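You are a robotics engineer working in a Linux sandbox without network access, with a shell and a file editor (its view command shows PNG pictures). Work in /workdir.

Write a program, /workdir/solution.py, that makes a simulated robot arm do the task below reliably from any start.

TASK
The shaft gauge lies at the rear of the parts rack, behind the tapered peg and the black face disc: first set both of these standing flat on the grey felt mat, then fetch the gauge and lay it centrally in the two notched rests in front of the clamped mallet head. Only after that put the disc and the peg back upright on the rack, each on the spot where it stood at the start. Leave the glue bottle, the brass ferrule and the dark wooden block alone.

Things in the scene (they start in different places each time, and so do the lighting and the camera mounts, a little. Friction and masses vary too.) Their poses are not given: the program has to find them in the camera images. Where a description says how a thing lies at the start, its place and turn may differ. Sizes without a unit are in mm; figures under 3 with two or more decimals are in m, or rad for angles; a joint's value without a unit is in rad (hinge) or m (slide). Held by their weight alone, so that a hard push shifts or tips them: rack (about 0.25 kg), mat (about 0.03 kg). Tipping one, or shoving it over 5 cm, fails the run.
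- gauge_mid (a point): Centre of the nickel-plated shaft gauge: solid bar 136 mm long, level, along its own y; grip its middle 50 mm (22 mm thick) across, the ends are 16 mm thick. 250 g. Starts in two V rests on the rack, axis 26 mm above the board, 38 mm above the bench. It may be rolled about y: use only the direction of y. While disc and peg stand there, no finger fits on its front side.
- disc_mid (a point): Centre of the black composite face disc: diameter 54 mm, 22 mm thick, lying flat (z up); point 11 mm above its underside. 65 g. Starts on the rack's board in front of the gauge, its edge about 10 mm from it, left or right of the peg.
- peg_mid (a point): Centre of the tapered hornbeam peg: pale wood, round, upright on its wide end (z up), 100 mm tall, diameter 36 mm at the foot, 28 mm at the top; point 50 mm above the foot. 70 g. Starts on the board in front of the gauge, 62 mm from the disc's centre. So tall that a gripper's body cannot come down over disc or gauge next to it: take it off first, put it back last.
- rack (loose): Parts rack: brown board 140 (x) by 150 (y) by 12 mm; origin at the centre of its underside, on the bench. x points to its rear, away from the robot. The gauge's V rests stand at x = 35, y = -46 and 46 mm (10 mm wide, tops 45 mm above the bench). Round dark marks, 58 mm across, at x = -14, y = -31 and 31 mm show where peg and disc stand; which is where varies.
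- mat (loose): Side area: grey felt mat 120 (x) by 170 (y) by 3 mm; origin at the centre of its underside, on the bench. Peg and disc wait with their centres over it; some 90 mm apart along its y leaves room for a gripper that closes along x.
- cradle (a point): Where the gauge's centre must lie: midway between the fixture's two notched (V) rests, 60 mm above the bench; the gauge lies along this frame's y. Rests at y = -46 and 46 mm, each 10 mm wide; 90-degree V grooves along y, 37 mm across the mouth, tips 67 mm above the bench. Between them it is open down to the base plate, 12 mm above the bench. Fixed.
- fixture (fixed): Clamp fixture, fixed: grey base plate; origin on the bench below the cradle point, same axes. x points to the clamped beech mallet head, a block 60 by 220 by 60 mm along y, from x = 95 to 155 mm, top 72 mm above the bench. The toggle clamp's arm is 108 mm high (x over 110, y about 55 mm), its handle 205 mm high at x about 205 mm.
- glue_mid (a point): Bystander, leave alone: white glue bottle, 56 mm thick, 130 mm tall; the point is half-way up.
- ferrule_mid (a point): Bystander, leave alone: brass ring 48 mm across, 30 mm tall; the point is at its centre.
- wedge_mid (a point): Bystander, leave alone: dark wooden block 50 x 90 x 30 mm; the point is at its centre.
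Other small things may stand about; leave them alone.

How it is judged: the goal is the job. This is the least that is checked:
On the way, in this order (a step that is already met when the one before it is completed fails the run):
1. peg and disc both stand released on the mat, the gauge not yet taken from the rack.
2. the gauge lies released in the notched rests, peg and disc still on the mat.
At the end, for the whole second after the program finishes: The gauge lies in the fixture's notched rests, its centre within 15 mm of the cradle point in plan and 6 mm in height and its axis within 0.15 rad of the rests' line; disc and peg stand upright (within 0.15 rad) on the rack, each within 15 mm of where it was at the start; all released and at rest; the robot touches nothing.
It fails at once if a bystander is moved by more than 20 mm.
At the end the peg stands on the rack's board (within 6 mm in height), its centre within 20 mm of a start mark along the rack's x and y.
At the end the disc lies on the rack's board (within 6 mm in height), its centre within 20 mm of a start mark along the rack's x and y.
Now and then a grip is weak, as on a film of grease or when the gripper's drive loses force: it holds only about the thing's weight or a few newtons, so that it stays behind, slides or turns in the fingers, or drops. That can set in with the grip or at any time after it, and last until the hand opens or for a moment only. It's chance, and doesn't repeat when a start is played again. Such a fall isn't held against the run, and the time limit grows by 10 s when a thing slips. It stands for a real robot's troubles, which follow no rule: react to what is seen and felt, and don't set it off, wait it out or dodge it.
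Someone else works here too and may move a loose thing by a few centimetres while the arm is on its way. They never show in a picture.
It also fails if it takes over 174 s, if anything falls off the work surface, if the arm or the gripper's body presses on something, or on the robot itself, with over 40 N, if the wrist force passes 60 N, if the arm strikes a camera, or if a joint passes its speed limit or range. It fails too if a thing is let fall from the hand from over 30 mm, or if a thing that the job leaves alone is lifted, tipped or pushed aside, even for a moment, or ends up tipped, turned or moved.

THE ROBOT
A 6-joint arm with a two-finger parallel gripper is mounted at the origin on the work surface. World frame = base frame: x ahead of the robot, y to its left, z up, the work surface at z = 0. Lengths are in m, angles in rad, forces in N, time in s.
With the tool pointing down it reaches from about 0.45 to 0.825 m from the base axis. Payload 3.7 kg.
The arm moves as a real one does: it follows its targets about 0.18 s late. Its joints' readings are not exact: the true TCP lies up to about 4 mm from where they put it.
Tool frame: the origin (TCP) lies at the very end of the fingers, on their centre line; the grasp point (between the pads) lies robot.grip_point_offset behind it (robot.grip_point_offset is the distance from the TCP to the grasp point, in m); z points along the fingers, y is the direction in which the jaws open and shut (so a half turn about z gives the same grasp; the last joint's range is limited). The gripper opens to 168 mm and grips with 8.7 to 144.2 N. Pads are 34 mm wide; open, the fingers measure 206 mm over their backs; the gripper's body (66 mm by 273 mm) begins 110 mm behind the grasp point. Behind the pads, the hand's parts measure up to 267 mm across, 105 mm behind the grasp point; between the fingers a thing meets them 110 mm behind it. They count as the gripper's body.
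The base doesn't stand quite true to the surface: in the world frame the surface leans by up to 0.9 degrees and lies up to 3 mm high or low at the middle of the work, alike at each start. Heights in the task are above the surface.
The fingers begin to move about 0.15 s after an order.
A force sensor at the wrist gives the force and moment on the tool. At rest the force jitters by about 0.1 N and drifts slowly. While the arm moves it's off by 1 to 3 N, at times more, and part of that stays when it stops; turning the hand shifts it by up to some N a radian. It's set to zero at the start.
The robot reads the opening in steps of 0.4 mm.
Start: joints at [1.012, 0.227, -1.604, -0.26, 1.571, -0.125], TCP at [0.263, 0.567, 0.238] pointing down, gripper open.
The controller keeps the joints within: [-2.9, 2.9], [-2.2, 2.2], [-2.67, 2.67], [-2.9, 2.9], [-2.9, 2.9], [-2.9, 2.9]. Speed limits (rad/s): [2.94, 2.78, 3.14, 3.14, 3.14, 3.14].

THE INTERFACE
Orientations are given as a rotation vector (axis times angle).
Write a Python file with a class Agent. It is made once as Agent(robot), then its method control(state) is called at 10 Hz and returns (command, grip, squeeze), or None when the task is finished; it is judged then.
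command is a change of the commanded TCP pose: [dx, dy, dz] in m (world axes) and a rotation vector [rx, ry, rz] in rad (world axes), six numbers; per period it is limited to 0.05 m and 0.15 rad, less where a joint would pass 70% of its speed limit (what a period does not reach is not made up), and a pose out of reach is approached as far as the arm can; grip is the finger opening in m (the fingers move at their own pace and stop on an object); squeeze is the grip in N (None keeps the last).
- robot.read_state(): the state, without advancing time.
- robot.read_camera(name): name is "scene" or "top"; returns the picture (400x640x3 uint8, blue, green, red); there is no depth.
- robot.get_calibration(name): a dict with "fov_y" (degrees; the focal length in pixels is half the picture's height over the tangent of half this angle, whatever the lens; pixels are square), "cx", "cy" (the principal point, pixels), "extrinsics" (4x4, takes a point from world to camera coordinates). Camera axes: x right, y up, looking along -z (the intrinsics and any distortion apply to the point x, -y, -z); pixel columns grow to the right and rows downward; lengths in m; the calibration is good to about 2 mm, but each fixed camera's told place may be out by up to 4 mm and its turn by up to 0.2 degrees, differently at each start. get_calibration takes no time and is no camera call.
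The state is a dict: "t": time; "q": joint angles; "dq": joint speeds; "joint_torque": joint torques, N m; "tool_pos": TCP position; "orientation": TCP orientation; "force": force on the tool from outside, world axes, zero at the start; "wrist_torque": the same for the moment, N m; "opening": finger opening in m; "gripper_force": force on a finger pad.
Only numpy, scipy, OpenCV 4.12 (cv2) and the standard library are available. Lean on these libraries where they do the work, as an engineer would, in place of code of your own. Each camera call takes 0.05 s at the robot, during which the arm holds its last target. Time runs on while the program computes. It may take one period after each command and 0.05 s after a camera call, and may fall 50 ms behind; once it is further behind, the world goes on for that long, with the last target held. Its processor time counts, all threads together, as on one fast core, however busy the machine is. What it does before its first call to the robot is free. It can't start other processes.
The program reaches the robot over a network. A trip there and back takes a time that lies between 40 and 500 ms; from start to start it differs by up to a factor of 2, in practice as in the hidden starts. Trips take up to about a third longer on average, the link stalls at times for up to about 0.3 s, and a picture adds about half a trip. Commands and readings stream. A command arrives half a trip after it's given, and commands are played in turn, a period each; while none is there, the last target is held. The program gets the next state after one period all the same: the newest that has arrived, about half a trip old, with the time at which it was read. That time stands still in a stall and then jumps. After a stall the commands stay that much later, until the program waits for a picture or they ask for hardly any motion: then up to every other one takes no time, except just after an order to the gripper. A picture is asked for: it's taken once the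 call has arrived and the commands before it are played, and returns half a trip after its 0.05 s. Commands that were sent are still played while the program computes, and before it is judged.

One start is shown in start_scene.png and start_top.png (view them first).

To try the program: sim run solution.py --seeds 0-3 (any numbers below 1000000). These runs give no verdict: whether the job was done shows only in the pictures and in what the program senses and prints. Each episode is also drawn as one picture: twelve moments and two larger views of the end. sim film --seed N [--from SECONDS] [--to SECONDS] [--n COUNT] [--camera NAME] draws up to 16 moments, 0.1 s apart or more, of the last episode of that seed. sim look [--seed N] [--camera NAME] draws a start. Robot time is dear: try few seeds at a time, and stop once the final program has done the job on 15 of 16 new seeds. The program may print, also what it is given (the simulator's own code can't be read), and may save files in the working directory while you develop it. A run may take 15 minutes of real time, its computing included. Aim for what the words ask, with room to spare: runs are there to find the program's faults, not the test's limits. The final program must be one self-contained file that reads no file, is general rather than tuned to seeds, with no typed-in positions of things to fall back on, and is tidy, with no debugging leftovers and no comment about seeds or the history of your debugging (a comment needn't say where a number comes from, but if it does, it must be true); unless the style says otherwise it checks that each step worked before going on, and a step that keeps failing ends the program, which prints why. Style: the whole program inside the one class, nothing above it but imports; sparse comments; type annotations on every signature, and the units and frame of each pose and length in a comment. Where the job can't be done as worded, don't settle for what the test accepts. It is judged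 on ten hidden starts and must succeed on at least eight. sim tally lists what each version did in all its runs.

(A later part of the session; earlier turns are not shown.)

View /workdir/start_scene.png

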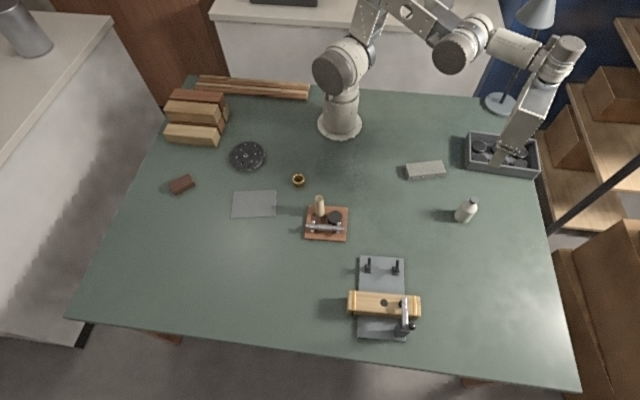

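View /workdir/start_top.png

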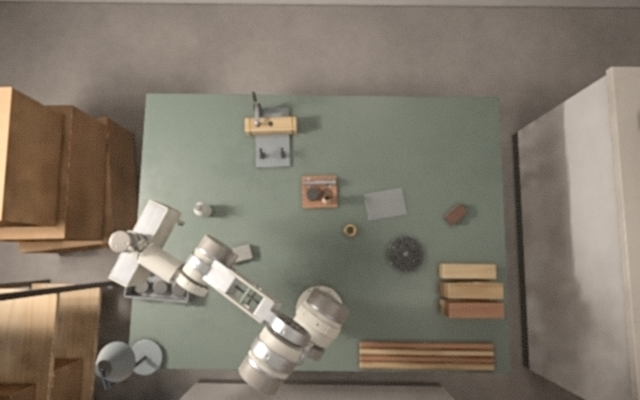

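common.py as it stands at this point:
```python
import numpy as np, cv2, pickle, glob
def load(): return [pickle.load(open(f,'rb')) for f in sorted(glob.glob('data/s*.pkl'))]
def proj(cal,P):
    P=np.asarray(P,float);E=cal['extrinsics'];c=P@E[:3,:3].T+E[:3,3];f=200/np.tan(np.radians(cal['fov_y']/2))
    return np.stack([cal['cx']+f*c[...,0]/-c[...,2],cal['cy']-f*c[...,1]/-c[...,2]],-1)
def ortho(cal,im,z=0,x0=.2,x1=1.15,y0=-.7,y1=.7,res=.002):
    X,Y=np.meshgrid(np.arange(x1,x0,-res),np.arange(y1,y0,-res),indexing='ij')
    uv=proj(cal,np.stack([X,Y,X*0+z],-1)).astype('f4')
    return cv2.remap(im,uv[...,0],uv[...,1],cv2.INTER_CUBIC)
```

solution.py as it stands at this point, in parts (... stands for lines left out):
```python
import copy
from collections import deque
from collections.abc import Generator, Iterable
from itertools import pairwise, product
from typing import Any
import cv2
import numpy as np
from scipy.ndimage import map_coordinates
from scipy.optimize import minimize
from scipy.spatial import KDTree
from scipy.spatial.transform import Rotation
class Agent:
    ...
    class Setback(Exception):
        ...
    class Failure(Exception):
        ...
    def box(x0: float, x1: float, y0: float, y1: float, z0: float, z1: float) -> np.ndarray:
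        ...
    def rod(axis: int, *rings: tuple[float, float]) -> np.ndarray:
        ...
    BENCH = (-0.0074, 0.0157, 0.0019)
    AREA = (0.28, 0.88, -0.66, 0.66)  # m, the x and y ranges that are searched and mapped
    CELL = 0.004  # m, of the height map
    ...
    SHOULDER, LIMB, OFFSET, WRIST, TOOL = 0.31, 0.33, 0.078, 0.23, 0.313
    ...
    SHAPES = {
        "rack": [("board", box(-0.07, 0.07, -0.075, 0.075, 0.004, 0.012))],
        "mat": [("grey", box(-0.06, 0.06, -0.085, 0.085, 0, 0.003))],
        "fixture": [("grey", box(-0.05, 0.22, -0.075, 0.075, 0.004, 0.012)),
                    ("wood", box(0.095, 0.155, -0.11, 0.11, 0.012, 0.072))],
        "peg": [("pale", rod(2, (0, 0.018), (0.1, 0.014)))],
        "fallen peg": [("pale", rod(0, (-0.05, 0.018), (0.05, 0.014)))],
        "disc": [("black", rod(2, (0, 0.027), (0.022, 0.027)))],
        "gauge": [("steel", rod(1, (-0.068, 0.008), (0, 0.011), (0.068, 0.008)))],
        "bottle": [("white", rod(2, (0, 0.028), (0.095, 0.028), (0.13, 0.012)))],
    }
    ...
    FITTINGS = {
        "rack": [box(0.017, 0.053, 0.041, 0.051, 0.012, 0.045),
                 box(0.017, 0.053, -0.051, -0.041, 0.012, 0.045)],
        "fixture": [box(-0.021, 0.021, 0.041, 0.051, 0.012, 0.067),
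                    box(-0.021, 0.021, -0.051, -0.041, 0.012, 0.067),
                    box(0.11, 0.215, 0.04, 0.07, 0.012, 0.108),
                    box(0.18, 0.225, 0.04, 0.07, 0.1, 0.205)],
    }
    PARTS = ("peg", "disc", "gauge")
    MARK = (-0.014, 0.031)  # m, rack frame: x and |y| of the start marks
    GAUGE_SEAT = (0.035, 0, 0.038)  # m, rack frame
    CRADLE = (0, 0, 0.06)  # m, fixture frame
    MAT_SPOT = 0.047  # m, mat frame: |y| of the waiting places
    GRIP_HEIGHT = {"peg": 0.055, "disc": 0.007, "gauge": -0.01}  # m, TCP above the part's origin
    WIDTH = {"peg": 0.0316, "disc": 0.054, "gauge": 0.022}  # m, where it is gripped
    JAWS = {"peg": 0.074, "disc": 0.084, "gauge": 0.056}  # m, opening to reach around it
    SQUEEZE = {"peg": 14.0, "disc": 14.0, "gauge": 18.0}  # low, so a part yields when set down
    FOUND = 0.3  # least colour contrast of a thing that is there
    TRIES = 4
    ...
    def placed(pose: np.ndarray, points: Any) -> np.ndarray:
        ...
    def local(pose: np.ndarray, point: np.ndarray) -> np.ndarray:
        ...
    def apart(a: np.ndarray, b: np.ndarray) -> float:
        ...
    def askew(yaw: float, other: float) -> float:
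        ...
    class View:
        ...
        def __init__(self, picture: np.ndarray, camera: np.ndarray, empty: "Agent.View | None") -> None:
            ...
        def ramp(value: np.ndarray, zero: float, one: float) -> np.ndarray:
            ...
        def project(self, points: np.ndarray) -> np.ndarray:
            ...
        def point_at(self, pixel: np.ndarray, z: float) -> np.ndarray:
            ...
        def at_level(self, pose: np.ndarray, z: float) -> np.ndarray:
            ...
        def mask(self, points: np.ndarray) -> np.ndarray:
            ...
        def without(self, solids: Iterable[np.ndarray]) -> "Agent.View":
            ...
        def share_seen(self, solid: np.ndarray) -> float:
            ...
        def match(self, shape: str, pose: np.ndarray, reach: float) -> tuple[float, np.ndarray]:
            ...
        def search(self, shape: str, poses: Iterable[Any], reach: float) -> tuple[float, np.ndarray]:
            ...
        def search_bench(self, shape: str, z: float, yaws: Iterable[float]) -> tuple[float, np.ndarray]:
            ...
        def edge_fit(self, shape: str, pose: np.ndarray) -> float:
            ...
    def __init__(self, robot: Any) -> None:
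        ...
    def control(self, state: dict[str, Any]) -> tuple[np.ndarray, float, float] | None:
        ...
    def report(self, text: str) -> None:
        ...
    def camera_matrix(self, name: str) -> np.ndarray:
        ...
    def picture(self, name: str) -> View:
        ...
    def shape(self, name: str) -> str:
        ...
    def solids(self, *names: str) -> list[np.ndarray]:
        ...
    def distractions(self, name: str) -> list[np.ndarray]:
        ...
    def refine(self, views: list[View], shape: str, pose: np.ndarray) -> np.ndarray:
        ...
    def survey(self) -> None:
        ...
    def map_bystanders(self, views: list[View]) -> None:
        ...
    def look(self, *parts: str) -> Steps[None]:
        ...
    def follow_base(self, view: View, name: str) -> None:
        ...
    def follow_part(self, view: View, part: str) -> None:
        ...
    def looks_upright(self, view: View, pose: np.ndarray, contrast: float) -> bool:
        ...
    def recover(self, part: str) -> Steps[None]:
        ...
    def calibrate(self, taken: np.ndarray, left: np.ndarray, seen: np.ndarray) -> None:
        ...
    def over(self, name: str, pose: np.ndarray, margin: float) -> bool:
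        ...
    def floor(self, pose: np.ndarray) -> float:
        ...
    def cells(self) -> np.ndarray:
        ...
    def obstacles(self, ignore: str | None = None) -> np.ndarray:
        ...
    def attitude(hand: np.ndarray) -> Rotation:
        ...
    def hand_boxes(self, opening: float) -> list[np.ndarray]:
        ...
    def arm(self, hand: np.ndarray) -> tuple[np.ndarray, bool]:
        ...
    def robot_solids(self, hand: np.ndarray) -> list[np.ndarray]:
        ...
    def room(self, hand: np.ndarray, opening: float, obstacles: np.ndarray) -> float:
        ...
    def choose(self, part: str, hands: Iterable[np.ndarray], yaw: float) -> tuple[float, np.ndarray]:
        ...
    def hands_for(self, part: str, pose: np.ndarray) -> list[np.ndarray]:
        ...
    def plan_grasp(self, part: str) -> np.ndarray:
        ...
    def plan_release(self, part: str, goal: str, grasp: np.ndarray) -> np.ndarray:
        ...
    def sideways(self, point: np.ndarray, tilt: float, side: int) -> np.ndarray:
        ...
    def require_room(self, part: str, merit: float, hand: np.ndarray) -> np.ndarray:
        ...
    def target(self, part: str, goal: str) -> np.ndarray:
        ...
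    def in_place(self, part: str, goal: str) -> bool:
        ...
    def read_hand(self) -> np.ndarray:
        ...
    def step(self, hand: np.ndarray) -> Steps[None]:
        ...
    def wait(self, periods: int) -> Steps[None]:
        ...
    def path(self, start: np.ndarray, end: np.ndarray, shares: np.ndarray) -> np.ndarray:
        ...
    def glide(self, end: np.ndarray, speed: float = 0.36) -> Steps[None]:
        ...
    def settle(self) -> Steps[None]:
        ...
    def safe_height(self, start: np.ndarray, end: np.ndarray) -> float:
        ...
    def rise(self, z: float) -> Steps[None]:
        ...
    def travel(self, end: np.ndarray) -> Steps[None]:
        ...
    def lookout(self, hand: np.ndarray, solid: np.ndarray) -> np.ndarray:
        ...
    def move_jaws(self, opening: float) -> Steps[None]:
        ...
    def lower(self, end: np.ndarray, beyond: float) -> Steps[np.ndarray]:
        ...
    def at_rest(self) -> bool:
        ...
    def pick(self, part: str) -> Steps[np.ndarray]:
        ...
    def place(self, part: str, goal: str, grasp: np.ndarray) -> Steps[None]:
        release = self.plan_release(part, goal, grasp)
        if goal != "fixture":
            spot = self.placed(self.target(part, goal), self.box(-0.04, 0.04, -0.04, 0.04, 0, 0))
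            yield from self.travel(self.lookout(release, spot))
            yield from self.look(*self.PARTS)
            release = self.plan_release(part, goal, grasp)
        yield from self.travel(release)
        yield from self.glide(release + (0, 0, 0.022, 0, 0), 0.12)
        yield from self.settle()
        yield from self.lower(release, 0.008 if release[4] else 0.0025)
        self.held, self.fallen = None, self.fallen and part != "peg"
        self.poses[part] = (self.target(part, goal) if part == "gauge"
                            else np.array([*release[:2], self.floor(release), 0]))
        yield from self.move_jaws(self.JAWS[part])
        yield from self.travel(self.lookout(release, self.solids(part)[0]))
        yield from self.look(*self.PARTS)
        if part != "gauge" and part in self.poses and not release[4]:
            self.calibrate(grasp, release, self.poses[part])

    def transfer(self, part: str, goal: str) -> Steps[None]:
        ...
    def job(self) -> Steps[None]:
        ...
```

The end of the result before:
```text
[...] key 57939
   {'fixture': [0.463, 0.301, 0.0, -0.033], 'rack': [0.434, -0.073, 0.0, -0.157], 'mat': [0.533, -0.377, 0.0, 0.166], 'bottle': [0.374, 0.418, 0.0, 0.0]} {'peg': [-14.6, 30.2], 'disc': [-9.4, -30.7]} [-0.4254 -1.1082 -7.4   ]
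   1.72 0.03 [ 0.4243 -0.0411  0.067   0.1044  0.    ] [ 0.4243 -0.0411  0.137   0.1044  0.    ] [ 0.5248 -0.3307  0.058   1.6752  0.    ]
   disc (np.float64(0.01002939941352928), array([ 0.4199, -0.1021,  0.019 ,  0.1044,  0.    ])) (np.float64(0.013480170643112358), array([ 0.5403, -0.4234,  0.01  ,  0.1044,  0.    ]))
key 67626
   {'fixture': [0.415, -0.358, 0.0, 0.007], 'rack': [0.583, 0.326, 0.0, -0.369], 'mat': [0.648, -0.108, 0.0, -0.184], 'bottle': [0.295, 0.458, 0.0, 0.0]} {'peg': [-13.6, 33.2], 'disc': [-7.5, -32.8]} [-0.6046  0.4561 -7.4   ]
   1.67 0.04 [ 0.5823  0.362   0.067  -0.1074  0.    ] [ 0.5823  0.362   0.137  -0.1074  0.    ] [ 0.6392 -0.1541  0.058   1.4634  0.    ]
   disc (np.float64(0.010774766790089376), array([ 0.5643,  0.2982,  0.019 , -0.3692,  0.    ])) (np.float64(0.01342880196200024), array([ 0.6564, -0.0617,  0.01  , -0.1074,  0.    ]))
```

```bash
cd /workdir; sim run dbg.py --seeds 1-2
```

```text
seed 1: stopped at 64.16 s: the force at the wrist passed 60 N (64.16 s, 1.53 s of it while the program computed)
  peaks (forces smoothed over 0.04 s; joint_speed as a share of its limit): {'wrist_N': 60.07, 'joint_speed': 0.6}
  printed:
    key 27987
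       {'fixture': [0.503, 0.312, 0.0, 0.018], 'rack': [0.564, -0.303, 0.0, 0.223], 'mat': [0.519, 0.068, 0.0, -0.042], 'bottle': [0.428, 0.555, 0.0, 0.0]} {'peg': [-15.1, 30.0], 'disc': [-12.5, -31.5]} [-1.4555  3.2069 -7.4   ]
    0.0 s: peg to the mat
       touch [-0.8  0.2  5.1] dz 0.1 width 30.3
       19.9 moved peg [3.1 4.6 0.  0. ] hand [ 0.44  0.12  0.13 -1.61  0.  ]
       miss [3.1 4.6] yaws -0.04 -1.61 origin [-4.2  1.7]
    19.9 s: disc to the mat
       touch [-2.4  0.3 11.3] dz 0.4 width 53.5
       34.6 moved disc [-4.   3.2  0.   0. ] hand [ 0.52  0.02  0.13 -0.04  0.  ]
       miss [-4.   3.2] yaws 0.22 -0.04 origin [-3.3 -0.8]
    34.6 s: gauge to the fixture
       touch [2.4 0.2 6.6] dz 0.4 width 21.7
       50.4 lost gauge
    50.4 s: gauge to the fixture
    53.5 s: found the gauge at [0.463 0.302 0.023 3.218]
    53.5 s: gauge to the fixture
       57.1 moved gauge [  9.1   0.9   0.  -97.3] hand [ 0.43  0.32  0.13 -1.49  0.  ]
    60.5 s: the hand bumped into something
    61.9 s: gauge to the fixture
seed 2: stopped at 63.69 s: the arm or the gripper's body pressed on something with over 40 N (gripper body/arm wrist3 on fixture_c15) (63.69 s, 1.61 s of it while the program computed)
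  peaks (forces smoothed over 0.04 s; joint_speed as a share of its limit): {'wrist_N': 44.86, 'joint_speed': 0.61}; upsets: ['mat was moved 19 mm at 11.9 s']
  printed:
    key 79402
       {'fixture': [0.533, -0.104, 0.0, -0.083], 'rack': [0.453, 0.331, 0.0, 0.022], 'mat': [0.532, -0.303, 0.0, -0.224], 'bottle': [0.422, 0.544, 0.0, 0.0]} {'peg': [-9.9, 31.0], 'disc': [-3.6, -33.2]} [ 3.5527 -1.7077 -7.4   ]
    0.0 s: peg to the mat
       3.3 moved gauge [-1.9  3.8  0.  -2.2] hand [0.44 0.36 0.15 0.02 0.  ]
       11.2 moved gauge [ 1.6 -4.   0.  21.4] hand [ 0.51 -0.28  0.2  -1.55  0.  ]
       touch [-1.8  1.4  7.7] dz -0.1 width 30.3
       19.8 moved mat [ 17.6 -10.8   0.   53.3] hand [ 0.48 -0.3   0.13 -1.55  0.  ]
       19.8 moved peg [ 5.8  7.6  0.  53.3] hand [ 0.48 -0.3   0.13 -1.55  0.  ]
       miss [5.8 7.6] yaws 0.02 -1.55 origin [-1.5 -3.7]
    19.8 s: disc to the mat
       23.4 moved disc [5.4 1.6 0.  0. ] hand [0.45 0.3  0.06 0.02 0.  ]
       touch [-2.   1.6  7.6] dz 0.4 width 53.5
       miss [0.7 1.9] yaws 0.02 0.02 origin [-1.1 -4.8]
    38.2 s: gauge to the fixture
       touch [-7.6  2.2 12. ] dz 0.7 width 21.7
       54.6 lost gauge
    54.6 s: gauge to the fixture
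    58.5 s: found the gauge at [ 0.743 -0.125  0.023  3.042]
    58.5 s: gauge to the fixture
seed 1 drawn, picture: /workdir/pics/film_16_1.png
seed 2 drawn, picture: /workdir/pics/film_16_2.png
2 run
```

View /workdir/pics/film_16_2.png

```bash
cd /workdir; python3 - <<'E'
s=open('solution.py').read()
s=s.replace('''        yield from self.glide(release + (0, 0, 0.022, 0, 0), 0.12)
''','''        yield from self.glide(release + (0, 0, 0.04, 0, 0), 0.12)
        yield from self.look()
''')
open('solution.py','w').write(s)
E
sed -i 's/^SAVE=False/SAVE=True/' mkdbg.py
cat > x1.py <<'E'
_f=Agent.follow_part
def fp(s,view,part):
    if part=='gauge' and s.poses[part][2]>.05: return
    _f(s,view,part)
Agent.follow_part=fp
E
python3 mkdbg.py dbg.py x1.py; sim run dbg.py --seeds 3-8
```

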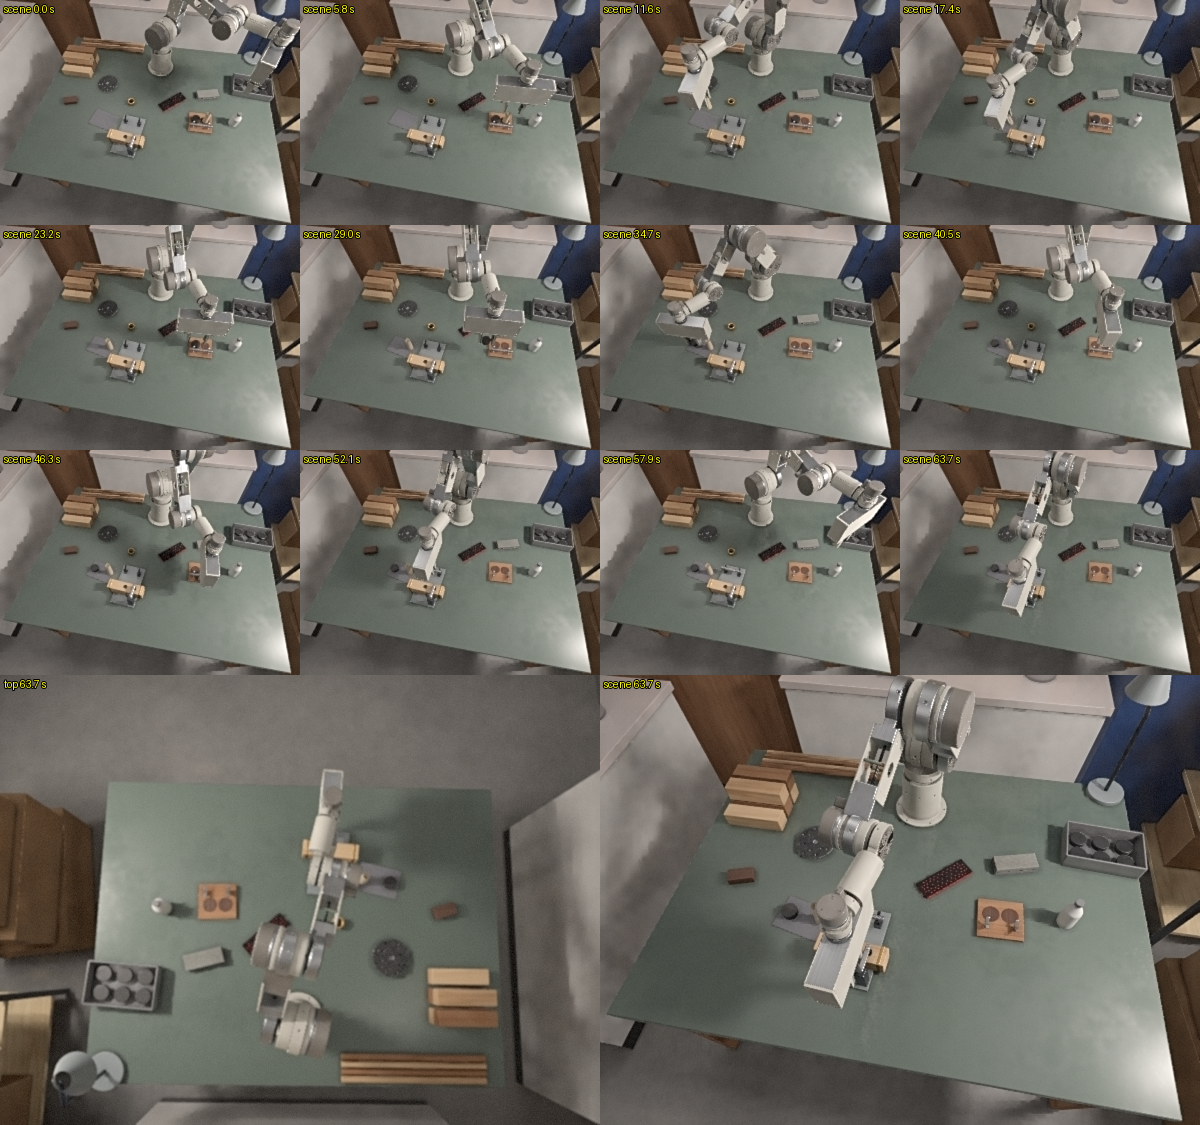

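```text
seed 3: stopped at 44.63 s: the force at the wrist passed 60 N (44.63 s, 1.75 s of it while the program computed)
  peaks (forces smoothed over 0.04 s; joint_speed as a share of its limit): {'wrist_N': 66.23, 'joint_speed': 0.62}; upsets: ['mat was moved 25 mm at 3.6 s']
  printed:
    key 71949
       {'fixture': [0.556, 0.174, 0.0, 0.002], 'rack': [0.384, -0.347, 0.0, 0.015], 'mat': [0.612, -0.051, 0.0, -0.172], 'bottle': [0.373, 0.465, 0.0, 0.0]} {'peg': [-15.3, -30.4], 'disc': [-11.6, 33.6]} [ 0.7674 -1.4014 -7.4   ]
    0.0 s: peg to the mat
       4.9 moved mat [-12.7  20.9   0.   -2.9] hand [ 0.37 -0.38  0.15  0.01  0.  ]
       4.9 lost gauge
       touch [-2.5 -0.1  8.6] dz -0.2 width 30.3
       22.4 moved peg [4.6 3.  0.  0. ] hand [ 0.49 -0.    0.13 -1.56  0.  ]
       miss [4.6 3. ] yaws 0.01 -1.56 origin [-2.9 -0.9]
    22.4 s: disc to the mat
       touch [-1.9  1.   5.4] dz 0.1 width 53.5
       miss [-1.5 -3. ] yaws 0.28 0.01 origin [-3.4  0.6]
    37.5 s: gauge to the fixture
    40.4 s: found the gauge at [0.574 0.109 0.023 1.582]
    40.4 s: gauge to the fixture
       43.1 moved gauge [8.4 0.8 0.  8.1] hand [0.57 0.11 0.15 0.01 0.  ]
seed 4: ran (79.77 s, 1.72 s of it while the program computed)
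  peaks (forces smoothed over 0.04 s; joint_speed as a share of its limit): {'wrist_N': 19.54, 'joint_speed': 0.5}
  printed:
    key 33601
       {'fixture': [0.477, 0.115, 0.0, -0.007], 'rack': [0.521, 0.341, 0.0, -0.482], 'mat': [0.47, -0.315, 0.0, -0.16], 'bottle': [0.436, 0.536, 0.0, 0.0]} {'peg': [-8.9, -29.0], 'disc': [-8.7, 30.7]} [ 1.0802 -1.4165 -7.4   ]
    0.0 s: peg to the mat
       touch [-1.2  1.1  5.3] dz -0.1 width 30.3
       miss [-0.9 -3. ] yaws 0.04 -1.53 origin [2.1 0.1]
    21.2 s: disc to the mat
       24.3 moved gauge [-1.8 -5.2  0.  19.1] hand [ 0.53  0.37  0.23 -0.48  0.  ]
       touch [-1.8  1.9  8.6] dz 0.4 width 53.5
       miss [ 1.5 -0.8] yaws -0.48 0.57 origin [1.6 0.2]
    43.4 s: gauge to the fixture
       46.5 moved disc [-12.3  -6.8   0.    0. ] hand [0.48 0.36 0.23 1.05 0.  ]
       55.8 moved rack [ -5.4   3.7   0.  -17.1] hand [0.48 0.12 0.09 1.56 0.  ]
       touch [3.4 0.3 5.6] dz 1.2 width 21.7
       61.1 moved disc [-10.2  10.6   0.    0. ] hand [0.4  0.11 0.13 1.56 0.  ]
    61.1 s: disc to the rack
       63.1 moved disc [22.6 -4.4  0.   0. ] hand [ 0.44 -0.36  0.13  0.29  0.  ]
       64.5 moved disc [17.7 -3.4  0.   0. ] hand [ 0.46 -0.36  0.05  0.02  0.  ]
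    64.5 s: the disc has moved
    66.1 s: disc to the rack
       66.7 moved disc [-15.    3.7   0.    0. ] hand [ 0.48 -0.37  0.13  0.02  0.  ]
       68.0 moved disc [ 6.8 57.9  0.   0. ] hand [ 0.47 -0.36  0.05  0.02  0.  ]
    68.0 s: the disc has moved
    69.5 s: disc to the rack
       71.3 moved disc [ -2.2 -48.3   0.    0. ] hand [ 0.47 -0.3   0.13  1.33  0.  ]
       72.9 moved disc [ -8.7 -10.1   0.    0. ] hand [ 0.47 -0.35  0.05  0.81  0.  ]
    72.9 s: the disc has moved
    74.5 s: disc to the rack
       76.8 moved disc [ 8.9 57.5  0.   0. ] hand [ 0.46 -0.36  0.05  0.02  0.  ]
    76.8 s: the disc has moved
    78.4 s: stopped: cannot get the disc onto the rack
    cpu 3.9
     final gauge [0. 0. 0.]
     final disc [ -49.  -680.5   -9. ]
     final peg [ -17.7 -594.4   -9. ]
seed 5: ran (78.33 s, 1.62 s of it while the program computed)
  peaks (forces smoothed over 0.04 s; joint_speed as a share of its limit): {'wrist_N': 26.77, 'joint_speed': 0.61}
  printed:
    key 74835
       {'fixture': [0.379, -0.319, 0.0, -0.067], 'rack': [0.483, 0.038, 0.0, -0.002], 'mat': [0.559, 0.369, 0.0, -0.227], 'bottle': [0.433, 0.591, 0.0, 0.0]} {'peg': [-28.0, 34.8], 'disc': [-13.5, -31.3]} [ 0.0825  0.5799 -7.4   ]
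    0.0 s: peg to the mat
       touch [-0.8  0.2  4.6] dz 0.1 width 30.3
       16.4 moved peg [0.4 6.  0.  0. ] hand [ 0.5   0.46  0.13 -1.57  0.  ]
       miss [0.4 6. ] yaws -0.0 -1.57 origin [-1.  -3.3]
    16.4 s: disc to the mat
       touch [-1.6 -1.3  8.7] dz 0.2 width 53.5
       miss [-1.9 -3.2] yaws -0.0 -0.0 origin [-1.7 -1.3]
    31.1 s: gauge to the fixture
       touch [0.6 1.8 9.1] dz 0.4 width 21.7
    45.0 s: disc to the rack
       touch [-1.4 -0.3  6. ] dz 0.8 width 53.5
       miss [ 1.9 -2.5] yaws -0.0 -0.0 origin [-2. -0.]
    63.2 s: peg to the rack
       touch [-4.1 -0.7 16.6] dz 0.2 width 30.3
       miss [ 2.9 -0.3] yaws -0.0 -0.0 origin [-2.   0.1]
    77.0 s: done
    cpu 4.0
     final gauge [0. 0. 0.]
     final disc [ 0.7 -2.7  0. ]
     final peg [ 2.9 -0.3  0. ]
seed 6: ran (101.68 s, 2.11 s of it while the program computed)
  peaks (forces smoothed over 0.04 s; joint_speed as a share of its limit): {'wrist_N': 27.6, 'joint_speed': 0.68}
  printed:
    key 39165
       {'fixture': [0.627, -0.288, 0.0, 0.082], 'rack': [0.451, -0.078, 0.0, 0.076], 'mat': [0.569, 0.346, 0.0, -0.078], 'bottle': [0.281, 0.466, 0.0, 0.0]} {'peg': [-7.9, -29.8], 'disc': [-8.0, 31.1]} [-0.4162 -1.2461 -7.4   ]
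    0.0 s: peg to the mat
       4.2 moved peg [-5.8 -1.8  0.   0. ] hand [ 0.45 -0.11  0.15  0.08  0.  ]
       touch [-3.7 -0.2  9.4] dz -0.2 width 30.3
       19.9 lost peg
    19.9 s: peg to the mat
    23.2 s: found the peg at [0.576 0.398 0.003 0.   ]
    23.2 s: disc to the mat
       27.1 moved disc [-4.8 -0.   0.   0. ] hand [ 0.44 -0.05  0.06  0.08  0.  ]
       touch [-1.4 -1.2  9. ] dz 0.1 width 53.5
       42.0 moved disc [ 12.7 -11.1   0.    0. ] hand [0.57 0.3  0.13 0.08 0.  ]
       miss [ 12.7 -11.1] yaws 0.08 0.08 origin [-0.4 -1.2]
    42.0 s: gauge to the fixture
       44.3 moved disc [-14.8  10.3   0.    0. ] hand [ 0.41 -0.1   0.13  1.64  0.  ]
       touch [-9.5  1.9 11.6] dz 4.1 width 21.7
    55.0 s: disc to the rack
       57.2 moved disc [ 15.4 -10.3   0.    0. ] hand [0.56 0.3  0.13 0.08 0.  ]
       touch [-2.2  0.3 11.9] dz 0.6 width 51.6
       71.9 moved disc [-14.4  -8.    0.    0. ] hand [ 0.44 -0.05  0.13  0.34  0.  ]
       miss [-14.4  -8. ] yaws 0.08 0.34 origin [-0.4 -1.2]
    71.9 s: disc to the rack
       touch [-2.8  1.3 13. ] dz 0.1 width 53.5
       84.4 moved disc [ 4.1 -1.8  0.   0. ] hand [ 0.44 -0.05  0.13  0.34  0.  ]
       miss [ 4.1 -1.8] yaws 0.08 0.34 origin [-1.5  0.2]
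    84.4 s: peg to the rack
       touch [-1.9  0.8 10.8] dz 0.2 width 30.3
       miss [ 0.3 -1.1] yaws 0.08 0.08 origin [-1.1  0.9]
    100.3 s: done
    cpu 5.0
     final gauge [0. 0. 0.]
     final disc [3.7 0.5 0. ]
     final peg [ 0.3 -1.1  0. ]
seed 7: ran (83.82 s, 1.68 s of it while the program computed)
  peaks (forces smoothed over 0.04 s; joint_speed as a share of its limit): {'wrist_N': 29.56, 'joint_speed': 0.34}
  printed:
    key 64883
       {'fixture': [0.579, 0.332, 0.0, -0.049], 'rack': [0.621, -0.093, 0.0, -0.205], 'mat': [0.439, -0.186, 0.0, 0.166], 'bottle': [0.438, 0.605, 0.0, 0.0]} {'peg': [-28.0, -42.2], 'disc': [-12.1, 29.3]} [ 1.9197 -1.0833 -7.4   ]
    0.0 s: peg to the mat
       12.7 lost gauge
       touch [-0.8  0.1  4.5] dz 0.1 width 30.3
       miss [-1.1  1.1] yaws 0.06 -1.51 origin [ 2.5 -2.4]
    19.6 s: disc to the mat
       23.1 moved disc [ 5.6 -0.   0.   0. ] hand [ 0.62 -0.06  0.06  0.06  0.  ]
       touch [-2.2  2.   9.7] dz 0.6 width 53.5
       miss [-0.4 -3. ] yaws 0.06 0.06 origin [ 1.8 -0.6]
    33.5 s: gauge to the fixture
    36.3 s: found the gauge at [ 0.655 -0.101  0.038  2.937]
    36.3 s: gauge to the fixture
       39.3 moved gauge [-3.6 -7.4  0.  -7.9] hand [ 0.58 -0.14  0.13  1.37  0.  ]
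       touch [-13.7  -5.4  19.3] dz -0.2 width 21.7
    53.3 s: disc to the rack
       touch [-2.3  0.3  9.9] dz 0.3 width 53.5
       miss [ 0.2 -0.3] yaws 0.06 0.06 origin [ 1.8 -0.5]
    69.6 s: peg to the rack
       touch [-0.5 -0.2  5.3] dz -0.1 width 30.3
       miss [3.3 1.4] yaws 0.06 0.06 origin [ 1.9 -1.1]
    82.4 s: done
    cpu 4.0
     final gauge [0. 0. 0.]
     final disc [ 0.3 -0.6  0. ]
     final peg [3.3 1.4 0. ]
seed 8: ran (52.06 s, 1.81 s of it while the program computed)
  peaks (forces smoothed over 0.04 s; joint_speed as a share of its limit): {'wrist_N': 27.67, 'joint_speed': 0.67}; upsets: ['mat was moved 16 mm at 9.0 s']
  printed:
    key 71620
       {'fixture': [0.579, -0.296, 0.0, -0.056], 'rack': [0.512, 0.318, 0.0, 0.325], 'mat': [0.48, -0.055, 0.0, -0.066], 'bottle': [0.452, 0.538, 0.0, 0.0]} {'peg': [-13.5, 35.2], 'disc': [-8.5, -32.4]} [-0.653  -0.1231 -7.4   ]
    0.0 s: peg to the mat
       3.3 moved gauge [-2.2  6.1  0.   3.7] hand [0.49 0.35 0.15 0.06 0.  ]
       9.6 moved mat [ 9.  13.   0.   1.9] hand [ 0.44 -0.02  0.15 -1.51  0.  ]
       touch [-1.5  0.5  5.4] dz 0.2 width 30.3
       16.7 moved peg [5.8 8.9 0.  0. ] hand [ 0.41 -0.01  0.13 -1.51  0.  ]
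       miss [5.8 8.9] yaws 0.06 -1.51 origin [-6.1 -2.8]
    16.7 s: disc to the mat
       touch [-3.2  1.1 11.5] dz 0.4 width 53.5
       31.4 moved disc [ 0.5 -4.6  0.   0. ] hand [ 0.49 -0.09  0.13  0.06  0.  ]
       miss [ 0.5 -4.6] yaws 0.33 0.06 origin [-7.2 -0.2]
    31.4 s: gauge to the fixture
       33.3 lost gauge
       33.3 moved peg [ 4.6 -0.   0.   0. ] hand [ 0.51  0.35  0.13 -1.25  0.  ]
       33.3 lost disc
    33.3 s: the gauge is not where it was
    34.6 s: disc to the mat
       37.5 moved peg [-4.2  0.3  0.   0. ] hand [ 0.27 -0.57  0.24 -1.14  0.  ]
    37.5 s: found the disc at [ 0.486 -0.095  0.003  0.   ]
    37.5 s: gauge to the fixture
       41.4 moved disc [-13.6  -0.9   0.    0. ] hand [0.27 0.57 0.24 1.14 0.  ]
    41.4 s: found the gauge at [0.544 0.335 0.038 0.324]
    41.4 s: gauge to the fixture
       43.7 moved disc [13.9  2.6  0.   0. ] hand [0.51 0.35 0.13 1.89 0.  ]
       44.9 lost gauge
    44.9 s: the gauge is not where it was
    46.4 s: gauge to the fixture
    50.0 s: found the gauge at [0.543 0.334 0.038 0.325]
    50.0 s: stopped: cannot get the gauge onto the fixture
    cpu 3.7
     final gauge [-35.7 630.6 -22. ]
     final disc [ -28.  -378.6   -9. ]
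     final peg [   8.5 -333.6   -9. ]
seed 3 drawn, picture: /workdir/pics/film_22_3.png
seed 4 drawn, picture: /workdir/pics/film_22_4.png
seed 5 drawn, picture: /workdir/pics/film_22_5.png
seed 6 drawn, picture: /workdir/pics/film_22_6.png
seed 7 drawn, picture: /workdir/pics/film_22_7.png
seed 8 drawn, picture: /workdir/pics/film_22_8.png
6 run
```

```bash
cd /workdir; cat > rv.py <<'E'
from common import *
import copy,importlib,solution
A=solution.Agent
np.set_printoptions(precision=3,suppress=True,linewidth=200)
class Rb:
    def __init__(s,d):s.d=d
    def get_calibration(s,n):return s.d['cal'][n]
    def read_state(s):return s.d['log'][0][0]
    def read_camera(s,n):return s.im[n]
def run(key):
    d=pickle.load(open(f'runs/{key}.pkl','rb'));rb=Rb(d);a=A(rb);rb.im={p['cam']:p['im'] for p in d['pics'][:2]};a.survey();a.start=copy.deepcopy(a.poses)
    return d,a,rb
def setup(a,rb,p):
    a.hand=p['hand'];a.held=p['held'];a.grip=p['grip'];a.fallen=p['fallen'];a.poses=copy.deepcopy(p['poses']);rb.im={p['cam']:p['im']}
    return a.picture(p['cam'])
def crop(v,im,c,R=28,S=4,solids=(),mask=True,col=(0,255,0)):
    o=np.rint(v.project(np.asarray(c[:3]))-R).astype(int)
    if im.ndim==2: im=cv2.cvtColor((im.clip(0,1)*255).astype('u1'),cv2.COLOR_GRAY2BGR)
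    im=im.copy()
    if mask: im[v.seen<.5,0]=255
    im=cv2.resize(cv2.getRectSubPix(im,(2*R,2*R),tuple((o+R-.5).tolist())),None,fx=S,fy=S,interpolation=cv2.INTER_CUBIC)
    for s in solids: cv2.polylines(im,[np.rint((cv2.convexHull(v.project(s))-o+.5)*S).astype('i4')],True,col)
    return im
def sheet(t,n,f='p.png'):
    t=t+[t[0]*0]*(-len(t)%n);cv2.imwrite(f,np.vstack([np.hstack(t[i:i+n]) for i in range(0,len(t),n)]))
KEYS=sorted(f[5:-4] for f in glob.glob('runs/*.pkl'))
E
python3 - <<'E'
from rv import *
T=[];G=[]
for k in KEYS:
    d,a,rb=run(k);n=0;m=0
    for p in d['pics'][2:]:
        if p['cam']!='scene':continue
        v=setup(a,rb,p)
        if 'disc' in a.poses and a.poses['disc'][2]<.005 and n<4 and v.share_seen(a.solids('disc')[0])>.5:
            n+=1;T+=[crop(v,p['im'],a.poses['mat'],R=34,S=3),crop(v,v.colours['black'],a.poses['mat'],R=34,S=3,mask=False)]
        if 'gauge' in a.poses and a.poses['gauge'][2]>.05 and m<2:
            m+=1;c=a.poses['gauge'];G+=[crop(v,p['im'],c),crop(v,d['pics'][0]['im'],c,mask=False),crop(v,(v.light-a.first['scene'].light)*.7+.5,c,mask=False,solids=a.solids('gauge')),crop(v,(v.blue-a.first['scene'].blue)*4+.5,c,mask=False)]
sheet(T,8);sheet(G,8,'q.png')
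E
```

View /workdir/p.png

View /workdir/q.png

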